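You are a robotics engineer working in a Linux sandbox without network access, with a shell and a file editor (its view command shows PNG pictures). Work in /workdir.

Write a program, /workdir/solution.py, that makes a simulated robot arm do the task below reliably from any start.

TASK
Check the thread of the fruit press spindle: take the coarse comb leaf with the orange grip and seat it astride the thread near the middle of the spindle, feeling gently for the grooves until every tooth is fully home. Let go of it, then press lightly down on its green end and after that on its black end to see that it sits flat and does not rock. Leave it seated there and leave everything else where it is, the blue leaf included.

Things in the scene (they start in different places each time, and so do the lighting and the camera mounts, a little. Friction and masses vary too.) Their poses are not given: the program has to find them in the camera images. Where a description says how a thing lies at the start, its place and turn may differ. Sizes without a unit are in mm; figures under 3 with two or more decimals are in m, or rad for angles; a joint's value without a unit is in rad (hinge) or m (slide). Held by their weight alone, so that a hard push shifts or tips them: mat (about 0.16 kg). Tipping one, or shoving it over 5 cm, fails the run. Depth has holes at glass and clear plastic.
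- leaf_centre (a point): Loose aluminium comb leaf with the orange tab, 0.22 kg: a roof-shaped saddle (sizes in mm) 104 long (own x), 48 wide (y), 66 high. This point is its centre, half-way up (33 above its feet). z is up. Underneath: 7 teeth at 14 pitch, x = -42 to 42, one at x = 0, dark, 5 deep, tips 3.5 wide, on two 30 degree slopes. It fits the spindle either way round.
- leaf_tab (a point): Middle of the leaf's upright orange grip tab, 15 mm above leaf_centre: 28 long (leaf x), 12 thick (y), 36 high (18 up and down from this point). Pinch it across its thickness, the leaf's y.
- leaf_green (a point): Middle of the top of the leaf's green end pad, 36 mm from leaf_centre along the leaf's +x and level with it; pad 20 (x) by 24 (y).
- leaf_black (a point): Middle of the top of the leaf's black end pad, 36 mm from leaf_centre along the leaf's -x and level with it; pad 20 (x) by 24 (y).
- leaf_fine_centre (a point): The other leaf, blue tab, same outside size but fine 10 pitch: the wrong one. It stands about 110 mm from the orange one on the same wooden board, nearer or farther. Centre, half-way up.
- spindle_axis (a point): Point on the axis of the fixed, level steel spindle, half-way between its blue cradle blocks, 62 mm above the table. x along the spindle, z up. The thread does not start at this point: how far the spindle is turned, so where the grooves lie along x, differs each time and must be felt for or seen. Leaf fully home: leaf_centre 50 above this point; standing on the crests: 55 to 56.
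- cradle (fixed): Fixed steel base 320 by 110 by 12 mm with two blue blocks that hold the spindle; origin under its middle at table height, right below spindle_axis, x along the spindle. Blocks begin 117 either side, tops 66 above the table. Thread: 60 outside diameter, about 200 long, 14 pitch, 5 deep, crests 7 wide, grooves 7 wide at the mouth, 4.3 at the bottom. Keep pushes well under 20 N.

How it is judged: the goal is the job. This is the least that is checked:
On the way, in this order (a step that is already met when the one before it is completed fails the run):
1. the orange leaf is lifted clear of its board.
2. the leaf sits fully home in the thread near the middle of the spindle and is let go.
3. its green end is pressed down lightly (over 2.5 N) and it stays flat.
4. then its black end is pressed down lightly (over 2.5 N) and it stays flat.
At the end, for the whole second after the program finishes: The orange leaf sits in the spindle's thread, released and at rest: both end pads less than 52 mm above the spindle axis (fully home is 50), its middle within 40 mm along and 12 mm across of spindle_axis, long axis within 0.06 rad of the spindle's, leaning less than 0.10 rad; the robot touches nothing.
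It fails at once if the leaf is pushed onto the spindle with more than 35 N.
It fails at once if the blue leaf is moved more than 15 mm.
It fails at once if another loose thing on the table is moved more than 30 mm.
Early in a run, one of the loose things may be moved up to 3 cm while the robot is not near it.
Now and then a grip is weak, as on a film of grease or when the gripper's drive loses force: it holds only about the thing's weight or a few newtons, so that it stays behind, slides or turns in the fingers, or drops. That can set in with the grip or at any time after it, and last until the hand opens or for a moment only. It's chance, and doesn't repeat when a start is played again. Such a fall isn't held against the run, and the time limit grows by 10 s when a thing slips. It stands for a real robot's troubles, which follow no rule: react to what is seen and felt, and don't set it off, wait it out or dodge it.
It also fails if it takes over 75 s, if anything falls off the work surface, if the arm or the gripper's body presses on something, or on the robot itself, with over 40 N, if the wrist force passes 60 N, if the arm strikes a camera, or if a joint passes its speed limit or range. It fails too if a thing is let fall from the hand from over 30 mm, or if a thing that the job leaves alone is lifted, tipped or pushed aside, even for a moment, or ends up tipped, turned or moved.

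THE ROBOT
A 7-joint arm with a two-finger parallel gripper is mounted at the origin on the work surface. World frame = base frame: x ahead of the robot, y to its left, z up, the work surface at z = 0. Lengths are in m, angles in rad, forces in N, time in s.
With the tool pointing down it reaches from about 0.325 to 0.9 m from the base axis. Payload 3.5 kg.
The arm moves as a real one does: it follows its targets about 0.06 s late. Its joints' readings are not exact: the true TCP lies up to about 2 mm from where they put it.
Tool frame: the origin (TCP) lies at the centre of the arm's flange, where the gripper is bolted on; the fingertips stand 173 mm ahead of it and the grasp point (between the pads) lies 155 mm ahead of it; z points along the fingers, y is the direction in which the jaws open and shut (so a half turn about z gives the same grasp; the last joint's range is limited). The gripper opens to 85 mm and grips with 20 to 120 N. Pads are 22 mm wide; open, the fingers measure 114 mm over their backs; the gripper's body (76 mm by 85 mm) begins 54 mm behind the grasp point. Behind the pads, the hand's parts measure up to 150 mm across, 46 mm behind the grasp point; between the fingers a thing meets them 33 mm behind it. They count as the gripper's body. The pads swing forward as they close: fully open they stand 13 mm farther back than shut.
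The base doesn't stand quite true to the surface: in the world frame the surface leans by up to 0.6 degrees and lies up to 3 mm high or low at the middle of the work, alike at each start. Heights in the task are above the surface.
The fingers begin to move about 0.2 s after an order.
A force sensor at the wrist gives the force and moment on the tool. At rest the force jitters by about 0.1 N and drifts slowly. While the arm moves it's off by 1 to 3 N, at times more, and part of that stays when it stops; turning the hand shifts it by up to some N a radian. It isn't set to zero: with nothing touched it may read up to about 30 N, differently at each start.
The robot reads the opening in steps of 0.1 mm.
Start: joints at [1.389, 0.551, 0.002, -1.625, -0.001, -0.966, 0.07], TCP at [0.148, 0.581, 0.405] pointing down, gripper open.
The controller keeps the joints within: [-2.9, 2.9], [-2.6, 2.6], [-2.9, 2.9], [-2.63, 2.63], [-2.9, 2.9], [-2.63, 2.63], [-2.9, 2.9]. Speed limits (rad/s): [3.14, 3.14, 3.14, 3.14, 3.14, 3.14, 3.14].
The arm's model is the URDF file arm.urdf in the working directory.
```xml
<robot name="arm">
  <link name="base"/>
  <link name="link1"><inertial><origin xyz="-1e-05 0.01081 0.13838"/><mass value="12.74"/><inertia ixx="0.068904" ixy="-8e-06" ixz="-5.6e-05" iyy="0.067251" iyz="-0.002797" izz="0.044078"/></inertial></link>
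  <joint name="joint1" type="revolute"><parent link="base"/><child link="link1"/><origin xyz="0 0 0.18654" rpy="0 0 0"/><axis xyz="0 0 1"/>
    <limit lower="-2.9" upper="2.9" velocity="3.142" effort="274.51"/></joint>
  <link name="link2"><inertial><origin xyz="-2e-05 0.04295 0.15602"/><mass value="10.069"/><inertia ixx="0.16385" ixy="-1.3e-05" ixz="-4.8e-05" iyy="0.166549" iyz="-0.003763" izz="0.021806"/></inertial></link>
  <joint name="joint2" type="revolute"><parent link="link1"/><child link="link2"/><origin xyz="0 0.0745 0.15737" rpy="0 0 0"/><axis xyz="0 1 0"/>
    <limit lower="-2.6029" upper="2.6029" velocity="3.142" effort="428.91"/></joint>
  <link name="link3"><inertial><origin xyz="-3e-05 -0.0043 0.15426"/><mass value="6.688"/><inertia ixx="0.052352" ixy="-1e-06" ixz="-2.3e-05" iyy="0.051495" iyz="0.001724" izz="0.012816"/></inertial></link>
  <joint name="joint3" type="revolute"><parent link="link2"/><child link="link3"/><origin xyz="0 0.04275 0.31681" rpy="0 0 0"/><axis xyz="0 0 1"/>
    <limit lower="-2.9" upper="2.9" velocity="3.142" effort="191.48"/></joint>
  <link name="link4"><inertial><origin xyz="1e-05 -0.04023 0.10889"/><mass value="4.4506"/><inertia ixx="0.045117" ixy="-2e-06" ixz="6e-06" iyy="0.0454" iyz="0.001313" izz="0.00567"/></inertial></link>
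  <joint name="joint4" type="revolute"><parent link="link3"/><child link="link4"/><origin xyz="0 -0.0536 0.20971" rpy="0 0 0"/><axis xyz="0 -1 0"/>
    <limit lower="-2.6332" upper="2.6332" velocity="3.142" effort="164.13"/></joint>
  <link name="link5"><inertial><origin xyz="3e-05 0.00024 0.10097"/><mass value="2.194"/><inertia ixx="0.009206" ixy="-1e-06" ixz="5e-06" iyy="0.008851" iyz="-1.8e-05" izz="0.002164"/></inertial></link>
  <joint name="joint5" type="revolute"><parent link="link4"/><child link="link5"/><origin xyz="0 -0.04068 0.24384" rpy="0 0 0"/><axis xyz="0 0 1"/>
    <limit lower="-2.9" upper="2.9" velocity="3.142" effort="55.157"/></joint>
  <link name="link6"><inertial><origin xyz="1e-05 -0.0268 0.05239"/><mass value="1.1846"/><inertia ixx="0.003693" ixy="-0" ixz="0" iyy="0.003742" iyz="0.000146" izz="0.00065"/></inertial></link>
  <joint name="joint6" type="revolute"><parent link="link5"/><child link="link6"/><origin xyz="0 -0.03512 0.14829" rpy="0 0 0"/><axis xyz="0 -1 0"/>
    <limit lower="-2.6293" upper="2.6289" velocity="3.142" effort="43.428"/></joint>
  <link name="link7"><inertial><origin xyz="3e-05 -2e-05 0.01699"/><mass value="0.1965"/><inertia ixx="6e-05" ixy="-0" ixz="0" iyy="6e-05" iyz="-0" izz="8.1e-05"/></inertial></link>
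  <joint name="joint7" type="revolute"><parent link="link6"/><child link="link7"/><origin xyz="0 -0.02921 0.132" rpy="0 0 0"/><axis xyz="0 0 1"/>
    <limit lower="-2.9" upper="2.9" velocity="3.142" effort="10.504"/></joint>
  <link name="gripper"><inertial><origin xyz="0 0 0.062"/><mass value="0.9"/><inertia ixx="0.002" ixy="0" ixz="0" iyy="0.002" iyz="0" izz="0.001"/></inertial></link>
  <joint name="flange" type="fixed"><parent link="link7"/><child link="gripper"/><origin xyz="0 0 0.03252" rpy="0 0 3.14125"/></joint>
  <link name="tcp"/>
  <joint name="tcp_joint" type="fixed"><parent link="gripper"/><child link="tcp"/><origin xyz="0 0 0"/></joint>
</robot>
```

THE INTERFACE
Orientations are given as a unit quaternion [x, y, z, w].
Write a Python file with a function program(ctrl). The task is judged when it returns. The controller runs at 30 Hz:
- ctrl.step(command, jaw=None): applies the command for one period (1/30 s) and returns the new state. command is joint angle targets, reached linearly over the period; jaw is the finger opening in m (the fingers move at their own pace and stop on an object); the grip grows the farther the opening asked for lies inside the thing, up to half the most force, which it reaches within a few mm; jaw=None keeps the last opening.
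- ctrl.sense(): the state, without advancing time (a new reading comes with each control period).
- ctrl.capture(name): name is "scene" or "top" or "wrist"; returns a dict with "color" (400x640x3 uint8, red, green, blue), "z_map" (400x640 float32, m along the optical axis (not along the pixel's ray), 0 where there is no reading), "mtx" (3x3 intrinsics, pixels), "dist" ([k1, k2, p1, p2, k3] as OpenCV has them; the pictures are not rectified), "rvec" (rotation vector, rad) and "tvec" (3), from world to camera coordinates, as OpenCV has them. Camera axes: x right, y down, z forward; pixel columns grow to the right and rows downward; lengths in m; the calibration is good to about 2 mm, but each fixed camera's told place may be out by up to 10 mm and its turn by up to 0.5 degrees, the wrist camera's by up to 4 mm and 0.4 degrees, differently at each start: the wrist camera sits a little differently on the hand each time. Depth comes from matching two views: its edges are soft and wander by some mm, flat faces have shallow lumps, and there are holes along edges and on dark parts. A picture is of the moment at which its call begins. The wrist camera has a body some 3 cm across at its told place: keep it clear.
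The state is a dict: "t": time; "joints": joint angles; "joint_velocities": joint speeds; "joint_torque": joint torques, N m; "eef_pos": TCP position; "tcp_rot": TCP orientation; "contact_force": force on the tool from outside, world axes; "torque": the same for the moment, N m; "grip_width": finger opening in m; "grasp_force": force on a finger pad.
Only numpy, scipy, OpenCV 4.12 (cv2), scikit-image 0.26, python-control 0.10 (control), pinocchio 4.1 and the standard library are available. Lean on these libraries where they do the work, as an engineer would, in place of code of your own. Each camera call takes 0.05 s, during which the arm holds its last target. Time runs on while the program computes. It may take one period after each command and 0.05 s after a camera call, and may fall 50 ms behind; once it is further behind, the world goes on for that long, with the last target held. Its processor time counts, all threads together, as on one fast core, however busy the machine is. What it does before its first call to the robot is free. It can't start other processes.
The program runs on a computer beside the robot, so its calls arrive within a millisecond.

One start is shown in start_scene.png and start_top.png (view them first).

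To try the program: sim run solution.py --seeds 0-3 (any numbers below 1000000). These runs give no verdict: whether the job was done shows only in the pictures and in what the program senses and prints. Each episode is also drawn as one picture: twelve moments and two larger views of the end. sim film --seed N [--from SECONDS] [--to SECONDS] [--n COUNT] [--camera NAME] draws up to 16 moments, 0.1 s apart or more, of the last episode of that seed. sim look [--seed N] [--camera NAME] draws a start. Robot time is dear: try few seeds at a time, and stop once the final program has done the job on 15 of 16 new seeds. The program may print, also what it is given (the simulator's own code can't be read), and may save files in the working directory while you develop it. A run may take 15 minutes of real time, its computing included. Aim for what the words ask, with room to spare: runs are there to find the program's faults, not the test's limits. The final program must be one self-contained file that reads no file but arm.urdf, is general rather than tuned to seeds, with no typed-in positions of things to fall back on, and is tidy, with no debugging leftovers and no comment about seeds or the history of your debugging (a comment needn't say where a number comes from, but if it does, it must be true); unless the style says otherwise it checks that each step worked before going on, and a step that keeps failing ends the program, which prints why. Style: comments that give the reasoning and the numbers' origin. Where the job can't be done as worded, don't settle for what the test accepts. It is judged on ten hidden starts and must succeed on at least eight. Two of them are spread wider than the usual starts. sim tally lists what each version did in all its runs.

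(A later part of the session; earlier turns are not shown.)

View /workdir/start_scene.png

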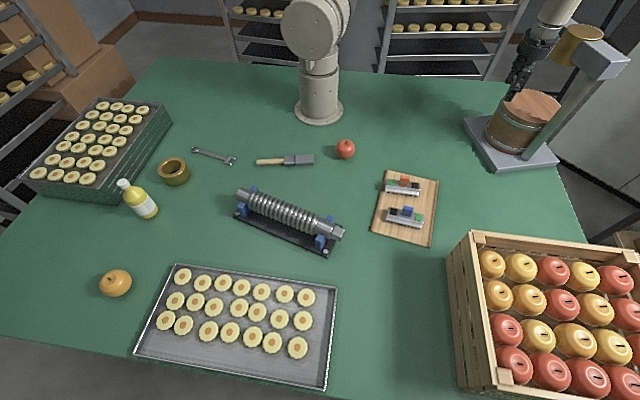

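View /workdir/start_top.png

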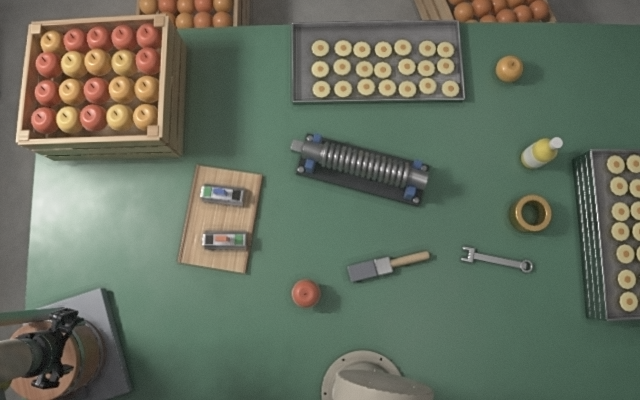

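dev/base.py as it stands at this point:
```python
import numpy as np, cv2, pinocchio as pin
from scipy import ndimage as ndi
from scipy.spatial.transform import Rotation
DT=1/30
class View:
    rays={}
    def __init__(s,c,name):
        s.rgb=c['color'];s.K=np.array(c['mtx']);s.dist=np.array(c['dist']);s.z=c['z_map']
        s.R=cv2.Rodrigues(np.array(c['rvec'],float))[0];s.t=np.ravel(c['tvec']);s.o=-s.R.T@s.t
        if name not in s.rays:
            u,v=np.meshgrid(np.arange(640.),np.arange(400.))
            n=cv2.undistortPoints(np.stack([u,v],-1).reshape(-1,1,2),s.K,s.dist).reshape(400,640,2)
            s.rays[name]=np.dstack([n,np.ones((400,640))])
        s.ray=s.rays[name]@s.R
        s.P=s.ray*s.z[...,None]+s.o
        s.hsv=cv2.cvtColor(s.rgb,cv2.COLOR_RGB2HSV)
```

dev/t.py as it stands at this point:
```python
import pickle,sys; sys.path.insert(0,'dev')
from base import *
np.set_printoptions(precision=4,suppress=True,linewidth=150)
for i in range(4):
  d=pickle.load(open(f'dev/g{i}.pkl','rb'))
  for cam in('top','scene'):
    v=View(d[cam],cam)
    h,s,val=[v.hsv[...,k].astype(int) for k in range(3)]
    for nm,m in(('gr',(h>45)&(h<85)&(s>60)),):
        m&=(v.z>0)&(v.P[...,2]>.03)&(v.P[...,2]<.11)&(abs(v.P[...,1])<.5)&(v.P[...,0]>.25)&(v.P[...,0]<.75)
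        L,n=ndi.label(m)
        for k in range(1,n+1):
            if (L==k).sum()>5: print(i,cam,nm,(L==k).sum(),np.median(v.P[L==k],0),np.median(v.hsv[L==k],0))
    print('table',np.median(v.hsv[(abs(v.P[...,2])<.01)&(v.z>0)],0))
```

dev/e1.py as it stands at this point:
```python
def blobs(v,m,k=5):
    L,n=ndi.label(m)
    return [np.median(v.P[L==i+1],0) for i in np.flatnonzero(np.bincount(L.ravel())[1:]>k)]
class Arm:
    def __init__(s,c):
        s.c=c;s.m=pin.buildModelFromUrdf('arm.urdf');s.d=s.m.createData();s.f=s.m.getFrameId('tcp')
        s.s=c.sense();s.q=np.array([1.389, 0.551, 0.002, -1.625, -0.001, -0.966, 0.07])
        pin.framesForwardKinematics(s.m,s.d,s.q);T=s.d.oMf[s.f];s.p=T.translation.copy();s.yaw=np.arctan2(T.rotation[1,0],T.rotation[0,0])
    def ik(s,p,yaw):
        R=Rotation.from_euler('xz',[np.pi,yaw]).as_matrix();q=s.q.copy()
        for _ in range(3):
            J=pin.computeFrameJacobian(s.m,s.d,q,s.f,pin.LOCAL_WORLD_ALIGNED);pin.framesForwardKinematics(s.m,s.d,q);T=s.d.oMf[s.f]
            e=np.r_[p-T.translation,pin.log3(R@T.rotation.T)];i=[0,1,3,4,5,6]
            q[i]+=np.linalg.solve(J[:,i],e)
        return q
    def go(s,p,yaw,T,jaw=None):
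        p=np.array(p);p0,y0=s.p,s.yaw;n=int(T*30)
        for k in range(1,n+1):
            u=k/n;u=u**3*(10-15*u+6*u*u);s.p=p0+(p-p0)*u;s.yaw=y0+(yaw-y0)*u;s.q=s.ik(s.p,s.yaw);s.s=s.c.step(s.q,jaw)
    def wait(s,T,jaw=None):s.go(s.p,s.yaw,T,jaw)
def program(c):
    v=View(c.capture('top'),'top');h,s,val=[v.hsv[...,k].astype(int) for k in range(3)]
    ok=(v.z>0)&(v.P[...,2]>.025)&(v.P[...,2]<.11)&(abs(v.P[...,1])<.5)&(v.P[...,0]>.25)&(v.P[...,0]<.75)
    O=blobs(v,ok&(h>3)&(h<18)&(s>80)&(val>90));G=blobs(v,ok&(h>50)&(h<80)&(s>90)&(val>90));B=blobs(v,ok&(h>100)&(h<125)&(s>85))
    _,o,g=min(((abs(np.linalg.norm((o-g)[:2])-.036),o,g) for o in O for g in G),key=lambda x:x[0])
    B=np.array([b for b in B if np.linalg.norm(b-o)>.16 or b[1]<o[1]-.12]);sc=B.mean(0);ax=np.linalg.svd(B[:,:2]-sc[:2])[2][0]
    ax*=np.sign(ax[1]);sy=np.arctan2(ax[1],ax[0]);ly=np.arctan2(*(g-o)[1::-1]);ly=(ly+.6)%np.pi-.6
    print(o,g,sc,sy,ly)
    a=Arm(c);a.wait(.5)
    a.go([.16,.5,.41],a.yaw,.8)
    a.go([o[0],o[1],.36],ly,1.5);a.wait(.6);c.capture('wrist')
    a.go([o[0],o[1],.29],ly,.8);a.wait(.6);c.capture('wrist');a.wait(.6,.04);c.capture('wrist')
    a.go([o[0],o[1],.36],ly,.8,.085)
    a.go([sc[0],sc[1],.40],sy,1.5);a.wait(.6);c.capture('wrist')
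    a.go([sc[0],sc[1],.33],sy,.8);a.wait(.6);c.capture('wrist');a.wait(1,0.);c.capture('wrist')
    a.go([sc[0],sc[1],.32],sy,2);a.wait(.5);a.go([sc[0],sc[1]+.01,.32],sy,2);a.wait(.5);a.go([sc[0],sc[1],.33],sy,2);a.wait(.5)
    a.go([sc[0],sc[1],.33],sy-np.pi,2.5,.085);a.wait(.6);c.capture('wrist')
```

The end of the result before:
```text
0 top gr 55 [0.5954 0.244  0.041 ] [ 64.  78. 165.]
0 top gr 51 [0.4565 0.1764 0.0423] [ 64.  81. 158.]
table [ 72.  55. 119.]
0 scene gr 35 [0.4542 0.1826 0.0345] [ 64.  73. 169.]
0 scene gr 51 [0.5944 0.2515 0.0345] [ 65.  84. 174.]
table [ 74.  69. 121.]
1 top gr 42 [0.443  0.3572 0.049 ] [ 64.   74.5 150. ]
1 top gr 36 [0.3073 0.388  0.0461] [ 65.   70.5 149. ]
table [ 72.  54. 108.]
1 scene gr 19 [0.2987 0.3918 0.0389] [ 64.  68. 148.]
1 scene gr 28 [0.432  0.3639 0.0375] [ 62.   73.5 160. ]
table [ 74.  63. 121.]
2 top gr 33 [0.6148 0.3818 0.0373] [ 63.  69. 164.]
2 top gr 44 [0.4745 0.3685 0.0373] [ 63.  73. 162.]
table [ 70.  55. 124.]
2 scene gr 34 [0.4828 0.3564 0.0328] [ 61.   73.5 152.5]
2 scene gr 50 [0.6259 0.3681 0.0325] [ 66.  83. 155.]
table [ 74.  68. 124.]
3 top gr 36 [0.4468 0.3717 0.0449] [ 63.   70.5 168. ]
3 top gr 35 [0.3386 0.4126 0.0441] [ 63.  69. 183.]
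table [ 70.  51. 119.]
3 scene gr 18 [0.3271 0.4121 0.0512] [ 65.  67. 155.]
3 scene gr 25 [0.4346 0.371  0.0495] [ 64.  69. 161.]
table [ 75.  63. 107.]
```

```bash
cd /workdir; sed -i 's/(h<80)&(s>90)/(h<80)\&(s>55)/' dev/e1.py; cat dev/base.py dev/e1.py dev/wrap.py > dev/run.py; rm dev/r?.pkl; sim run dev/run.py --seeds 0-1
cat > dev/show.py <<'E'
import pickle,sys; sys.path.insert(0,'dev')
from base import *
d=pickle.load(open(f'dev/r{sys.argv[1]}.pkl','rb'))
caps=[c for c in d['caps'] if c[0]=='wrist']
if len(sys.argv)>2: caps=[caps[int(i)] for i in sys.argv[2:]]
rows=[]
for n,st,c in caps:
    v=View(c,n);h=cv2.applyColorMap(np.clip((v.P[...,2]+.01)/.16*255,0,255).astype('u1'),cv2.COLORMAP_TURBO);h[v.z==0]=0
    im=v.rgb[...,::-1].copy();cv2.putText(im,'%.1f'%st['t'],(5,20),0,.6,(255,255,255))
    rows.append(np.hstack([im,h]))
cv2.imwrite('dev/o.png',np.vstack(rows))
E
python3 dev/show.py 0 0 1 2; cp dev/o.png dev/o2.png; python3 dev/show.py 0 3 4 5 6
```

View /workdir/dev/o2.png

View /workdir/dev/o.png

```text
seed 0: ran (23.0 s)
  peaks (forces smoothed over 0.04 s; joint_speed as a share of its limit): {'wrist_N': 1.33, 'joint_speed': 0.75}
  printed:
    [0.4576 0.4035 0.0764] [0.4467 0.3715 0.0455] [ 0.4745 -0.0551  0.0653] 1.2196286205106093 1.2447237546465915
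    record 0
seed 1: ran (23.0 s)
  peaks (forces smoothed over 0.04 s; joint_speed as a share of its limit): {'wrist_N': 1.18, 'joint_speed': 0.75}
  printed:
    [0.4897 0.3351 0.0631] [0.4746 0.3682 0.037 ] [0.4141 0.0462 0.0568] 1.9480852147083407 1.999187196734769
    record 1
seed 0 drawn, picture: /workdir/pics/film_8_0.png
seed 1 drawn, picture: /workdir/pics/film_8_1.png
2 run
```

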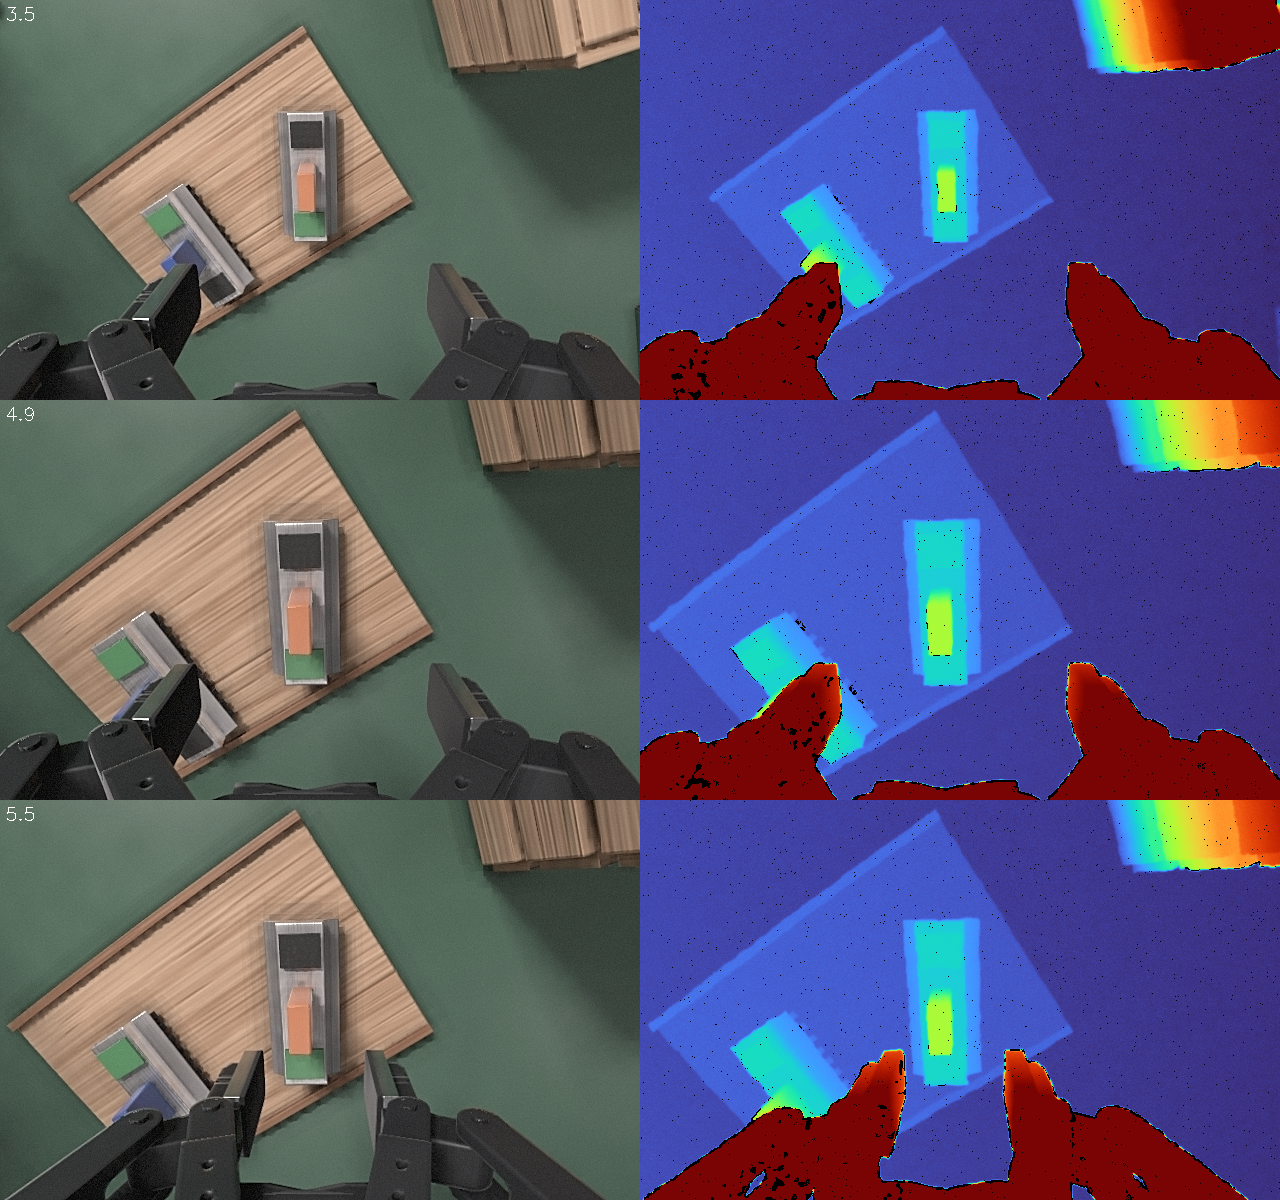

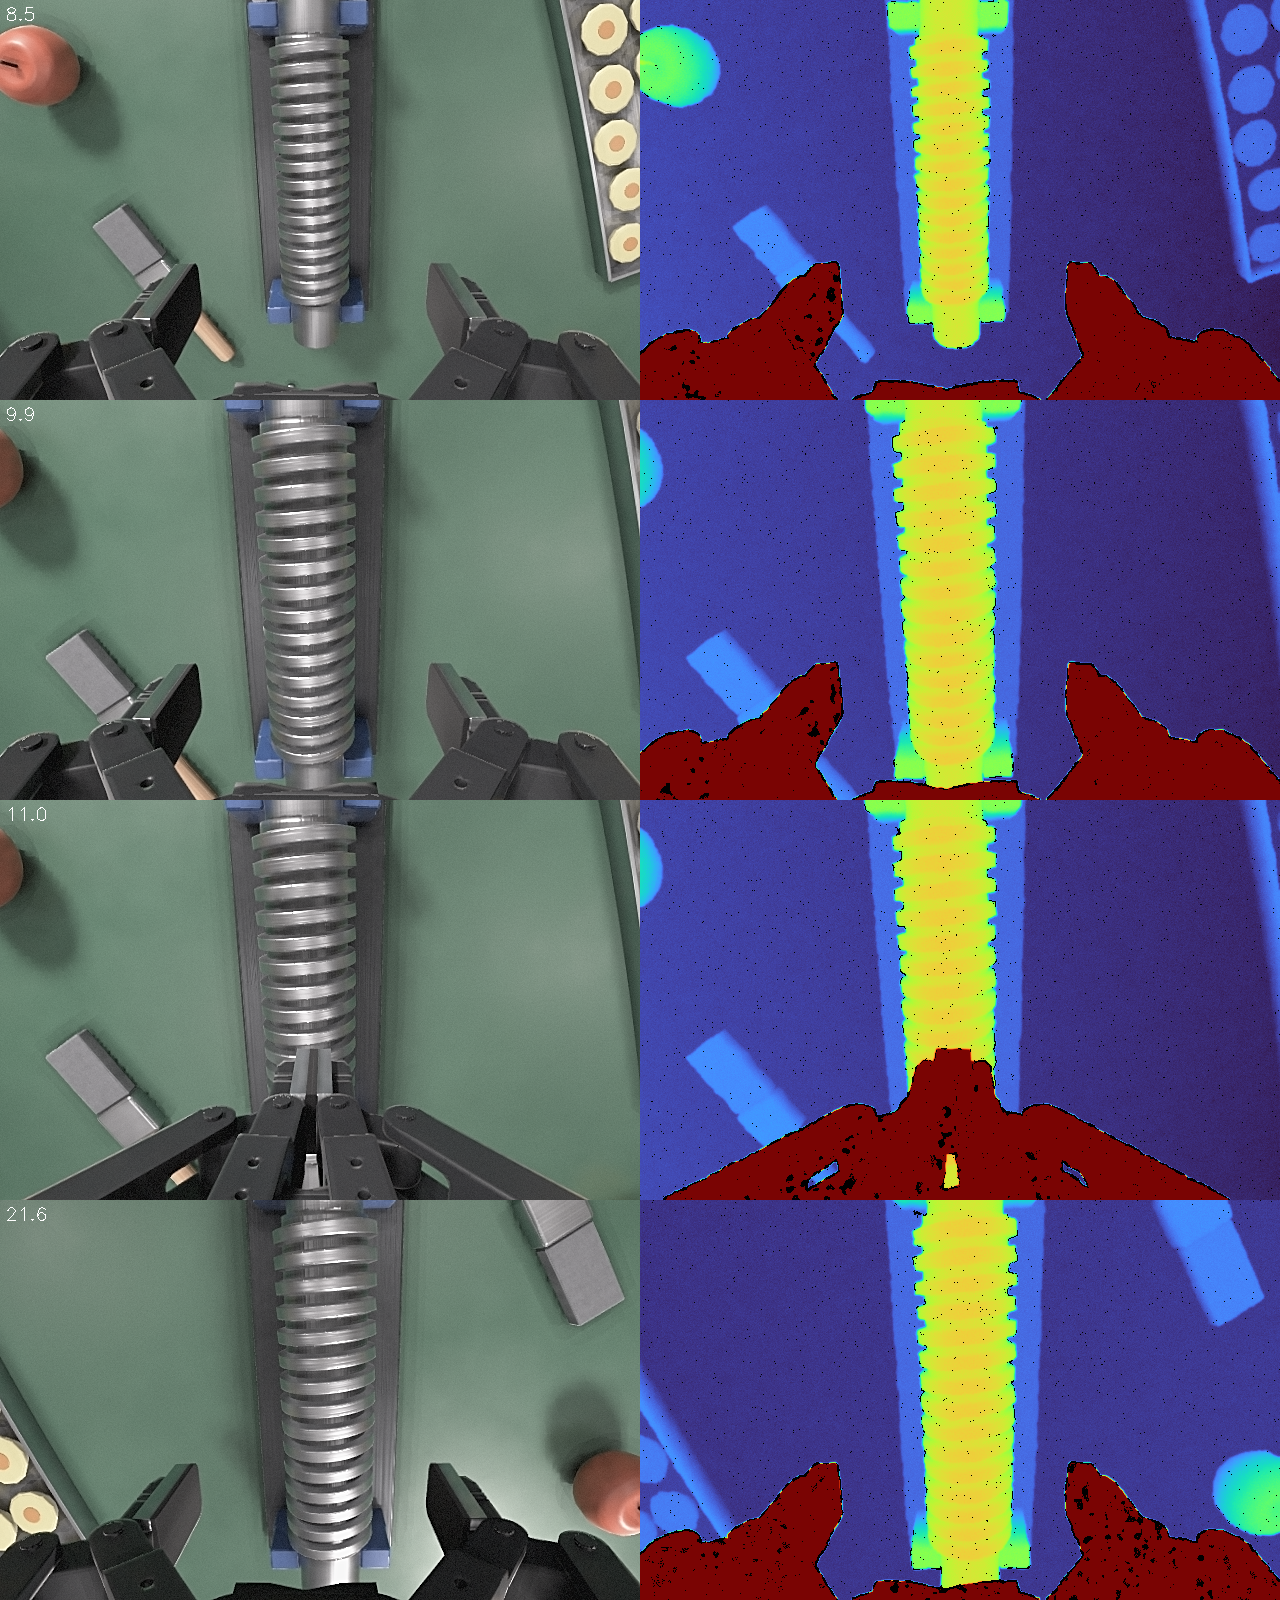

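```bash
cd /workdir; python3 -c "import matplotlib; print(matplotlib.__version__)"; cat > dev/plot.py <<'E'
import numpy as np,cv2
COL=[(200,0,0),(0,150,0),(0,0,220),(150,150,0),(150,0,150),(0,150,150),(0,0,0)]
def panel(x,Y,title,w=1500,h=240,dots=False):
    Y=np.asarray(Y,float);Y=Y.reshape(len(x),-1);im=np.full((h,w,3),255,'u1');x=np.asarray(x)
    lo,hi=np.nanmin(Y),np.nanmax(Y)+1e-9;X=lambda v:(60+(v-x.min())/(np.ptp(x)+1e-9)*(w-70));Yp=lambda v:(h-20-(v-lo)/(hi-lo)*(h-35))
    def ticks(a,b,n):
        s=10**np.floor(np.log10((b-a)/n));s*=min(k for k in(1,2,5,10) if (b-a)/s/k<=n);return np.arange(np.ceil(a/s)*s,b,s)
    for t in ticks(x.min(),x.max(),w//55): cv2.line(im,(int(X(t)),0),(int(X(t)),h-15),(225,)*3);cv2.putText(im,'%g'%round(t,5),(int(X(t))-8,h-3),0,.35,(0,0,0))
    for t in ticks(lo,hi,10): cv2.line(im,(55,int(Yp(t))),(w,int(Yp(t))),(225,)*3);cv2.putText(im,'%g'%round(t,5),(2,int(Yp(t))+3),0,.35,(0,0,0))
    for k in range(Y.shape[1]):
        p=np.c_[X(x),Yp(Y[:,k])].astype('i4')
        if dots: im[p[:,1],p[:,0]]=COL[k]
        else: cv2.polylines(im,[p],False,COL[k],1,cv2.LINE_AA)
    cv2.putText(im,title,(70,12),0,.45,(0,0,0));return im
E
cat > dev/t.py <<'E'
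import pickle,sys; sys.path.insert(0,'dev')
from base import *
from plot import *
np.set_printoptions(precision=4,suppress=True,linewidth=150)
m=pin.buildModelFromUrdf('arm.urdf');dd=m.createData()
for r in (1,0):
  d=pickle.load(open(f'dev/r{r}.pkl','rb'));L=d['log']
  t=np.array([l[2]['t'] for l in L]);qc=np.array([l[0] for l in L]);G=lambda k:np.array([l[2][k] for l in L])
  q=G('joints');g=np.array([pin.computeGeneralizedGravity(m,dd,x).copy() for x in q])
  still=np.r_[[False]*10,np.abs(qc[10:]-qc[:-10]).max(1)<1e-6]
  for j in range(7):
    A=np.c_[g[still,j],np.ones(still.sum())];e=(qc-q)[still,j];x=np.linalg.lstsq(A,e,rcond=None)[0];k=g[still,j]@e/(g[still,j]@g[still,j]+1e-12)
    print(j,1/x[0],x[1],1/k,(e-k*g[still,j]).std(),g[still,j].mean(),G('joint_torque')[still,j].mean(),e.mean())
pc=[]
for x in qc: pin.framesForwardKinematics(m,dd,x);pc.append(dd.oMf[m.getFrameId('tcp')].translation.copy())
F=G('contact_force');T=G('torque')
cv2.imwrite('dev/o.png',np.vstack([panel(t,np.clip((G('eef_pos')-pc)*1e3,-8,3),'pos err'),panel(t,F-F[10],'F'),panel(t,T-T[10],'T'),panel(t,G('grip_width'),'w'),panel(t,G('grasp_force'),'gf')]))
print(np.diff(t).max())
E
python3 dev/t.py
cat > dev/t2.py <<'E'
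import pickle,sys; sys.path.insert(0,'dev')
from base import *
from plot import *
from scipy.optimize import least_squares
np.set_printoptions(precision=4,suppress=True,linewidth=150)
ims=[]
for r,c0,yaw in((0,[.4745,-.0551],1.22),(1,[.414,.046],1.948)):
  d=pickle.load(open(f'dev/r{r}.pkl','rb'))
  for k in(4,5,6,7):
    v=View(d['caps'][k][2],'wrist');P=v.P[v.z>0]
    T=P[(abs(P[:,2])<.008)][::20];pl=np.linalg.lstsq(np.c_[T[:,:2]-c0,np.ones(len(T))],T[:,2],rcond=None)[0]
    def loc(x,P): 
        R=Rotation.from_euler('yz',[x[3],x[2]]).as_matrix();o=np.r_[c0,0]+[-np.sin(yaw)*x[0],np.cos(yaw)*x[0],x[1]];return (P-o)@R
    x=np.array([0,.062,yaw,0,.028])
    for it in range(2):
        l=loc(x,P);Q=P[(abs(l[:,0])<.08)&(l[:,2]>.008)&(np.hypot(l[:,1],l[:,2])<(.045,.034)[it])][::3]
        x=least_squares(lambda x:np.hypot(*loc(x,Q)[:,1:].T)-x[4],x,loss='soft_l1',f_scale=.002).x
    l=loc(x,Q);rr=np.hypot(l[:,1],l[:,2]);th=np.arctan2(l[:,1],l[:,2]);out=[]
    for s in(1,-1):
        z=np.mean((rr-rr.mean())*np.exp(1j*(2*np.pi*l[:,0]/.014+s*th)));out+=[abs(z)*2e3,np.angle(z)/2/np.pi*14]
    print(r,k,x,pl,np.array(out))
    if r==0 and k in(5,7):
        ims.append(panel(l[:,0]*1e3+th/2/np.pi*14,rr*1e3,'r',dots=True));ims.append(panel(th,rr*1e3,'r',dots=True))
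  v=View(d['caps'][2][2],'wrist');st=d['caps'][2][1];Rt=Rotation.from_quat(st['tcp_rot']).as_matrix();P=v.P[v.z>0];l=(P-st['eef_pos'])@Rt
  m=(abs(l[:,0])<.07)&(abs(l[:,1])<.04)&(P[:,2]<.1)
  ims.append(np.hstack([panel(l[m,0]*1e3,P[m,2]*1e3,'x',900,400,True),panel(l[m,1]*1e3,P[m,2]*1e3,'y',600,400,True)]))
cv2.imwrite('dev/o2.png',np.vstack(ims))
E
python3 dev/t2.py
```

View /workdir/dev/o.png

View /workdir/dev/o2.png

```text
3.11.2
0 -4.675952693672732e+20 -9.146484098199092e-05 1412793.1219740459 0.0001275505975425916 2.3381679734131537e-17 0.5383467818234211 -9.146484098199085e-05
1 -107401.68663716505 -0.00030781823965851066 -251857.54710320817 0.0004803134081426275 -55.17595630932901 -54.94128468862966 0.0002059163024788939
2 18766.94732223808 9.423226322086835e-05 29590.705117302394 0.0002147961144222205 -4.558908856489602 -5.347152223228781 -0.0001486899754475101
3 -66635.88419467925 0.00012917532284242527 -202298.80940811505 0.00016762651935326171 12.52805380497314 11.92230731685618 -5.8832294320302845e-05
4 -148121.89517356962 -6.589240414867622e-05 14337.18156860068 0.0001639114431309791 -0.840713670342157 -1.2047901011183617 -6.0216581075004385e-05
5 199.84904557248237 -2.376533836563493e-05 -475.25815885229883 9.783659221869038e-05 0.0007372317130070517 0.1709704507050888 -2.0076395489299454e-05
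6 -0.0026297410455384637 3.200641018100516e-06 -0.015743481286578705 3.378322211641655e-05 -1.884761083448144e-08 0.0649739624060392 1.0367738655511508e-05
0 2.7332256900566086e+19 -0.0001040017909948161 226300.09713427923 0.00025435880376268515 -3.517901600909712e-16 -2.1692429922051244 -0.0001040017909948161
1 -72809.111250771 -0.0006025655231884018 -248933.45346968336 0.0004585069308217166 -60.73043245265383 -61.02457166741866 0.00023153932178744885
2 10499.954585185133 0.00033931242216981834 33339.73431838314 0.0002251486915849016 -5.051643784858652 -5.663529225265352 -0.00014179859063267984
3 -135883.55893366554 5.615006406911239e-05 -308434.7426715149 0.00018279946303439846 13.467140014146185 12.885097596513654 -4.295787893612234e-05
4 94783.84467605397 -6.360853695052436e-05 12491.743053611966 0.00016772475774143902 -0.9037208261792156 -1.248756196744511 -7.314308188555933e-05
5 372.3867035626086 -7.676314651115048e-06 3776.957768864803 4.5141195644573066e-05 0.0006919094440855496 0.21496159710707588 -5.818274507720882e-06
6 -0.002416084622147113 3.987671095421958e-06 -0.01643782908509963 3.41721669031271e-05 -1.7101425772423028e-08 0.06604744484081294 1.1065827884990627e-05
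0.08330000000000126
0 4 [0.0058 0.0608 1.2359 0.0025 0.0281] [-0.0111  0.0039 -0.0018] [ 2.4641 -5.8863  1.3268 -5.8106]
0 5 [0.0054 0.0609 1.2365 0.0028 0.0283] [-0.0126  0.004  -0.0017] [ 2.4537 -5.6179  1.3665 -5.513 ]
0 6 [0.0054 0.0608 1.2376 0.0016 0.0283] [-0.0128  0.0041 -0.0017] [ 2.6033 -5.4522  1.4113 -5.2887]
0 7 [ 0.0067  0.0607  1.2375 -0.0061  0.0283] [-0.0012  0.0031 -0.0017] [2.4301 2.5511 1.3172 2.563 ]
1 4 [-0.0068  0.0622  1.8835  0.0325  0.0274] [-0.0067 -0.0002  0.0006] [ 2.1091 -4.4103  1.0731 -4.5449]
1 5 [-0.0069  0.0618  1.8855  0.033   0.0278] [-0.0079 -0.0009  0.0003] [ 2.0159 -4.2288  1.0804 -4.3354]
1 6 [-0.0064  0.0634  1.8709  0.065   0.0272] [-0.0077 -0.001   0.0003] [ 2.0067 -4.9232  0.8937 -4.9062]
1 7 [-0.0119  0.0621  1.8896 -0.0003  0.0281] [-0.0072  0.0065  0.0004] [2.3668 2.1994 1.3275 1.9692]
```

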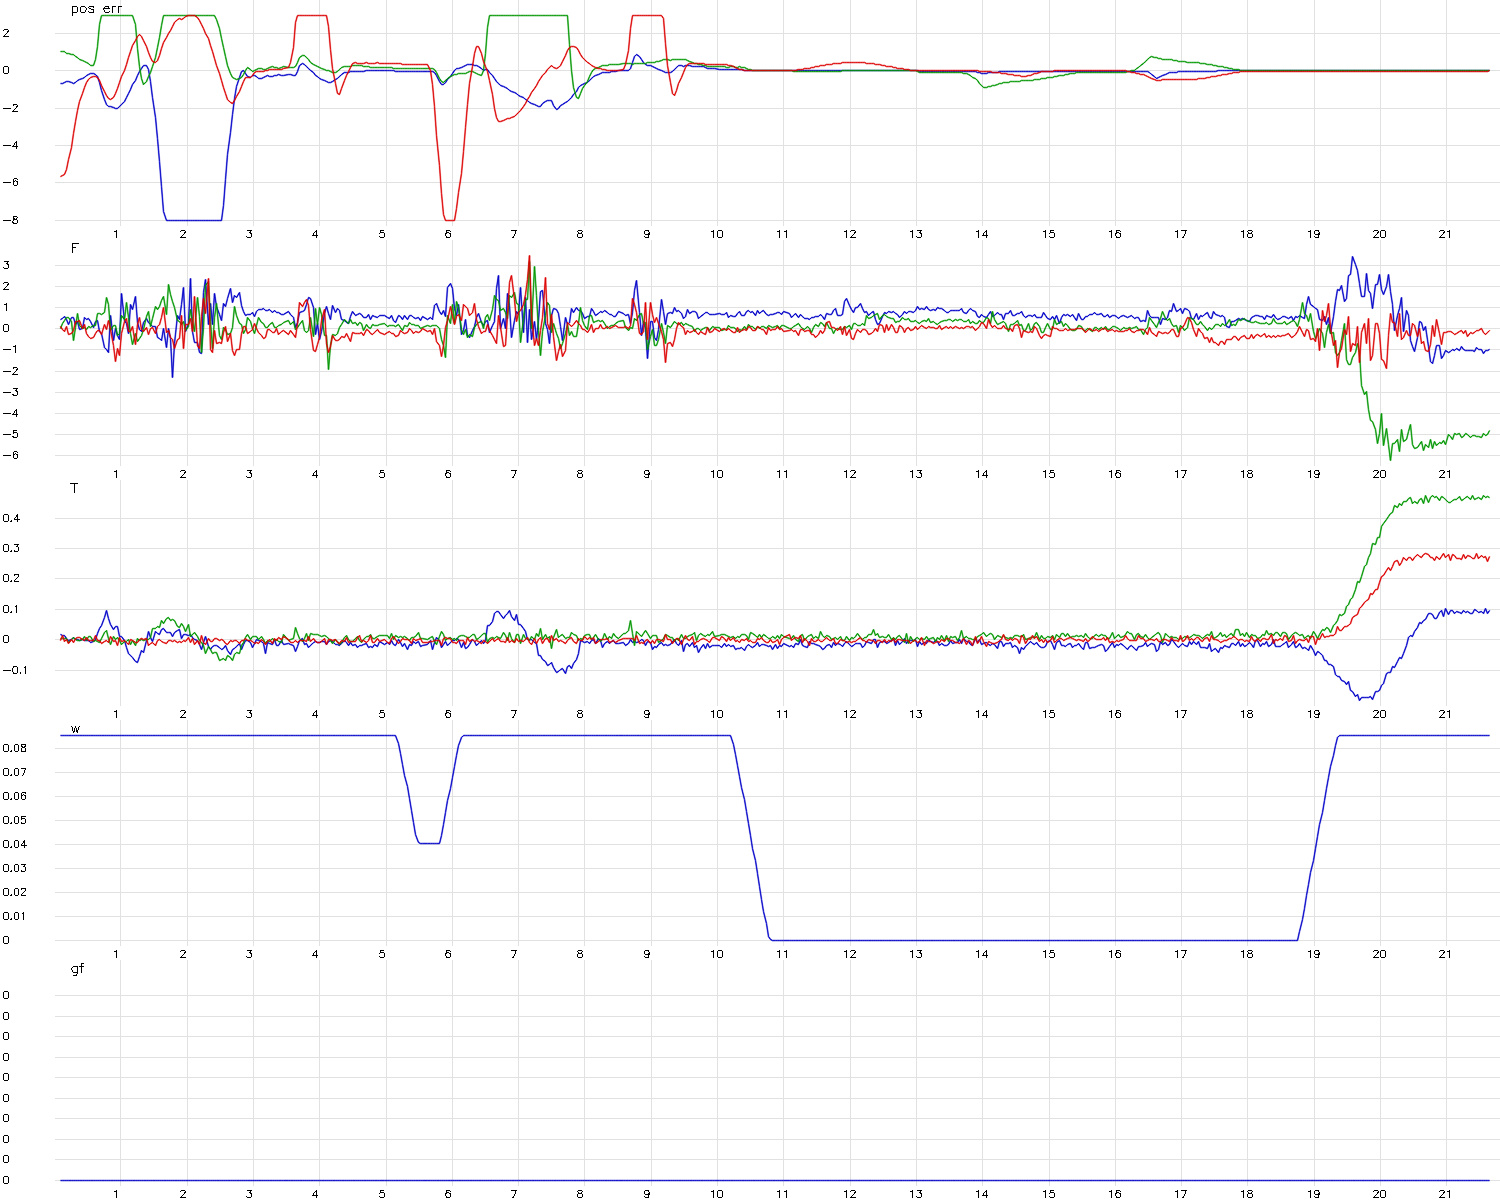

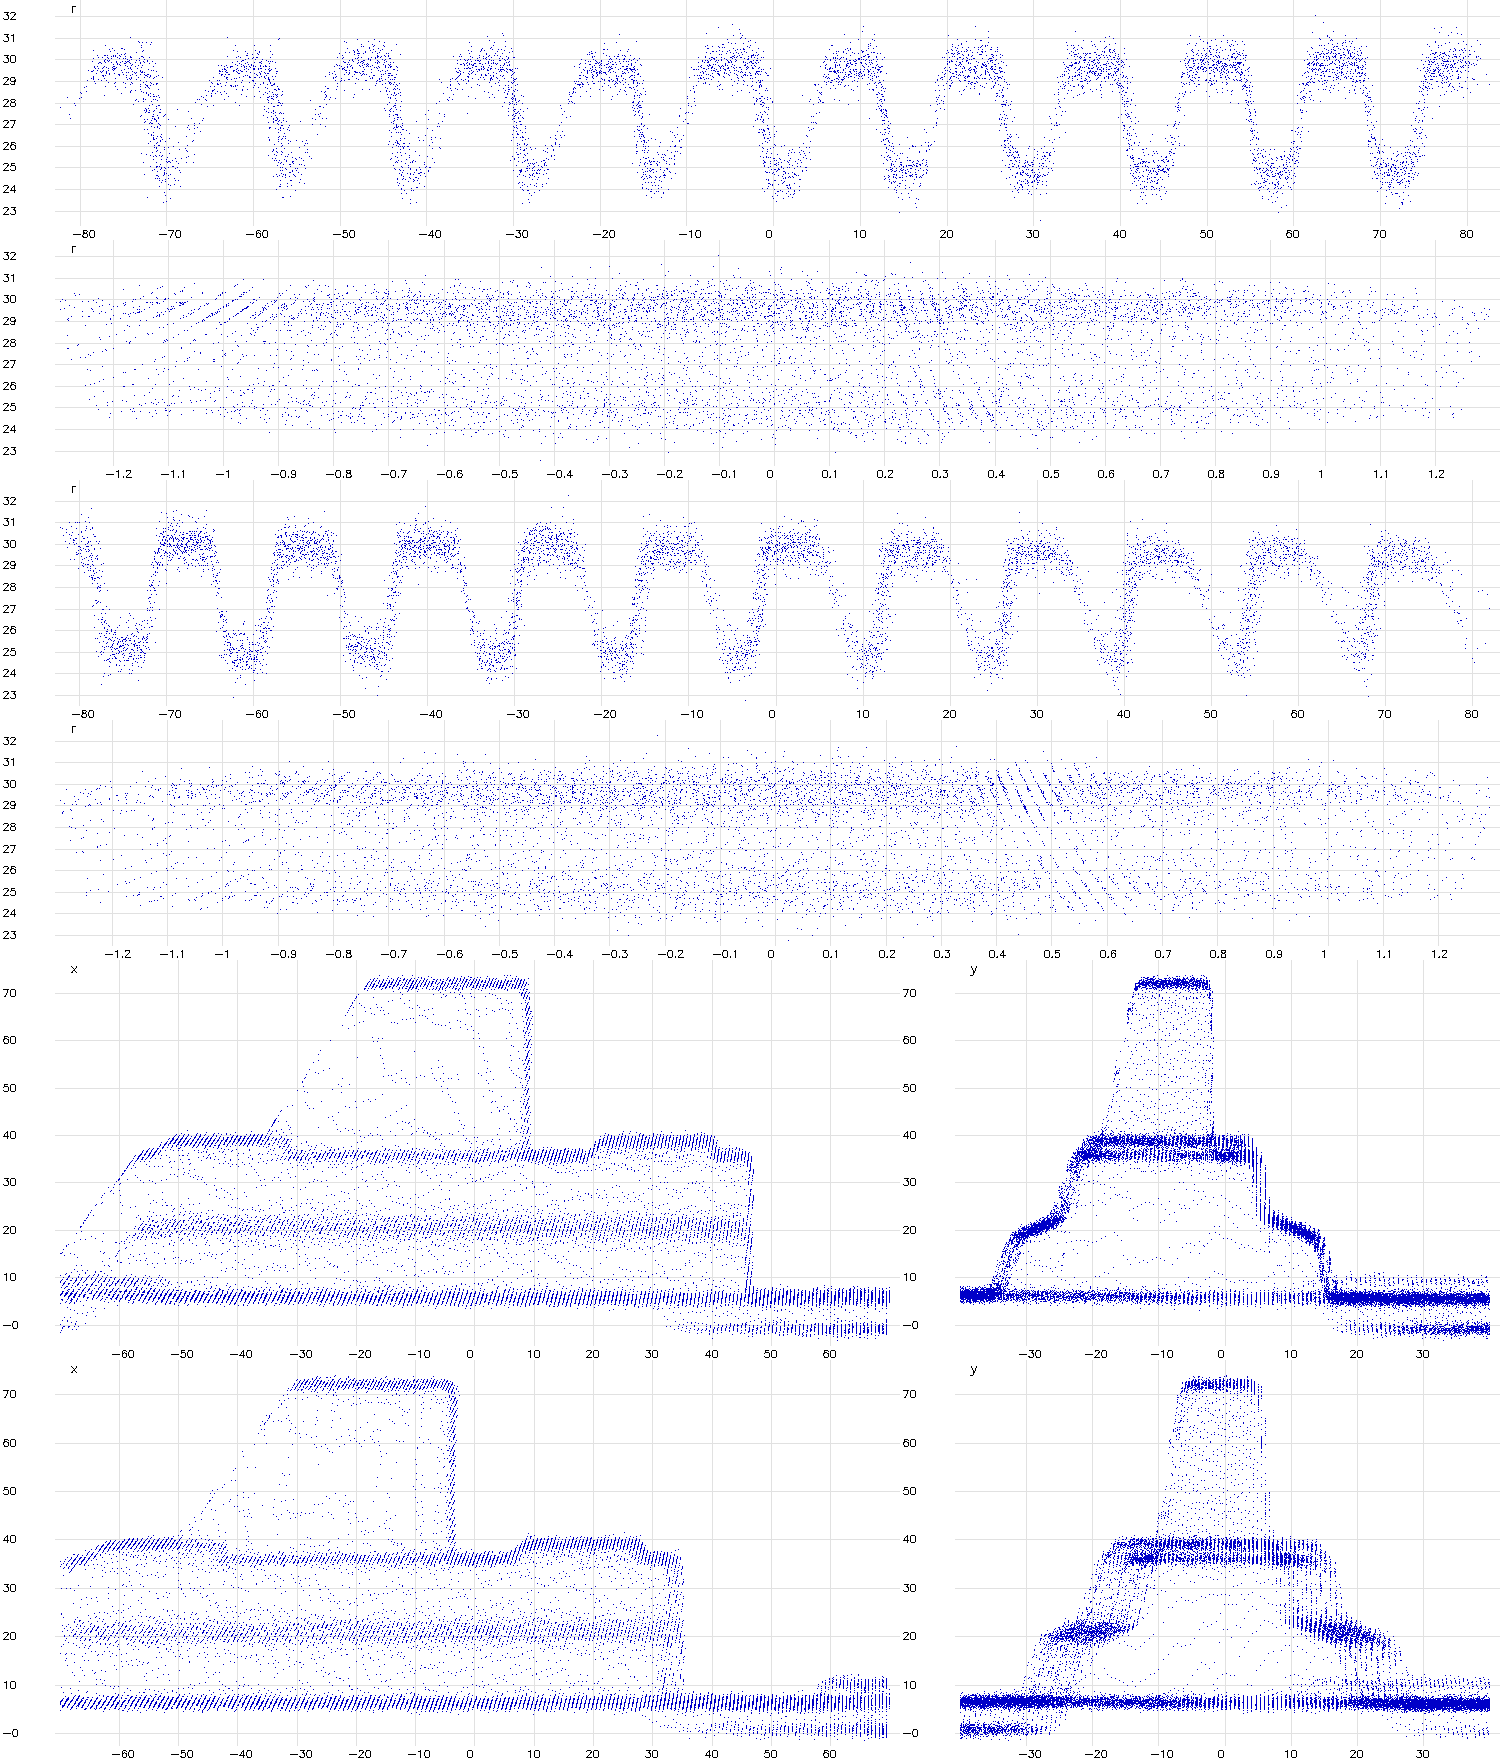

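```bash
cd /workdir; cat > dev/t.py <<'E'
import pickle,sys; sys.path.insert(0,'dev')
from base import *
import matplotlib; matplotlib.use('Agg'); import matplotlib.pyplot as plt
f,ax=plt.subplots(3,3,figsize=(18,14))
for r in(0,1):
  d=pickle.load(open(f'dev/r{r}.pkl','rb'))
  for j,k in enumerate((2,3,6)):
    _,st,c=d['caps'][k];v=View(c,'wrist');Rt=Rotation.from_quat(st['tcp_rot']).as_matrix()
    z=v.z;flat=(ndi.maximum_filter(z,3)-ndi.minimum_filter(z,3))<.006
    l=(v.P[(z>0)&flat]-st['eef_pos'])@Rt*1e3;l=l[(l[:,2]<185)&(l[:,2]>115)]
    ax[j,0].plot(l[:,1],l[:,2],',');ax[j,1].plot(l[:,0],l[:,2],',');m=l[:,2]>(135,145,150)[j];ax[j,2].plot(l[m,1],l[m,0],'.',ms=1)
    print(st['grip_width'])
for a in ax.ravel():a.grid()
plt.tight_layout();plt.savefig('dev/o2.png',dpi=90)
E
python3 dev/t.py; python3 dev/show.py 1 1 3 7-1 2>/dev/null || python3 dev/show.py 1 1 3 6
```

View /workdir/dev/o2.png

View /workdir/dev/o.png

```text
0.085422
0.04002
0.0
0.085422
0.04002
0.0
```

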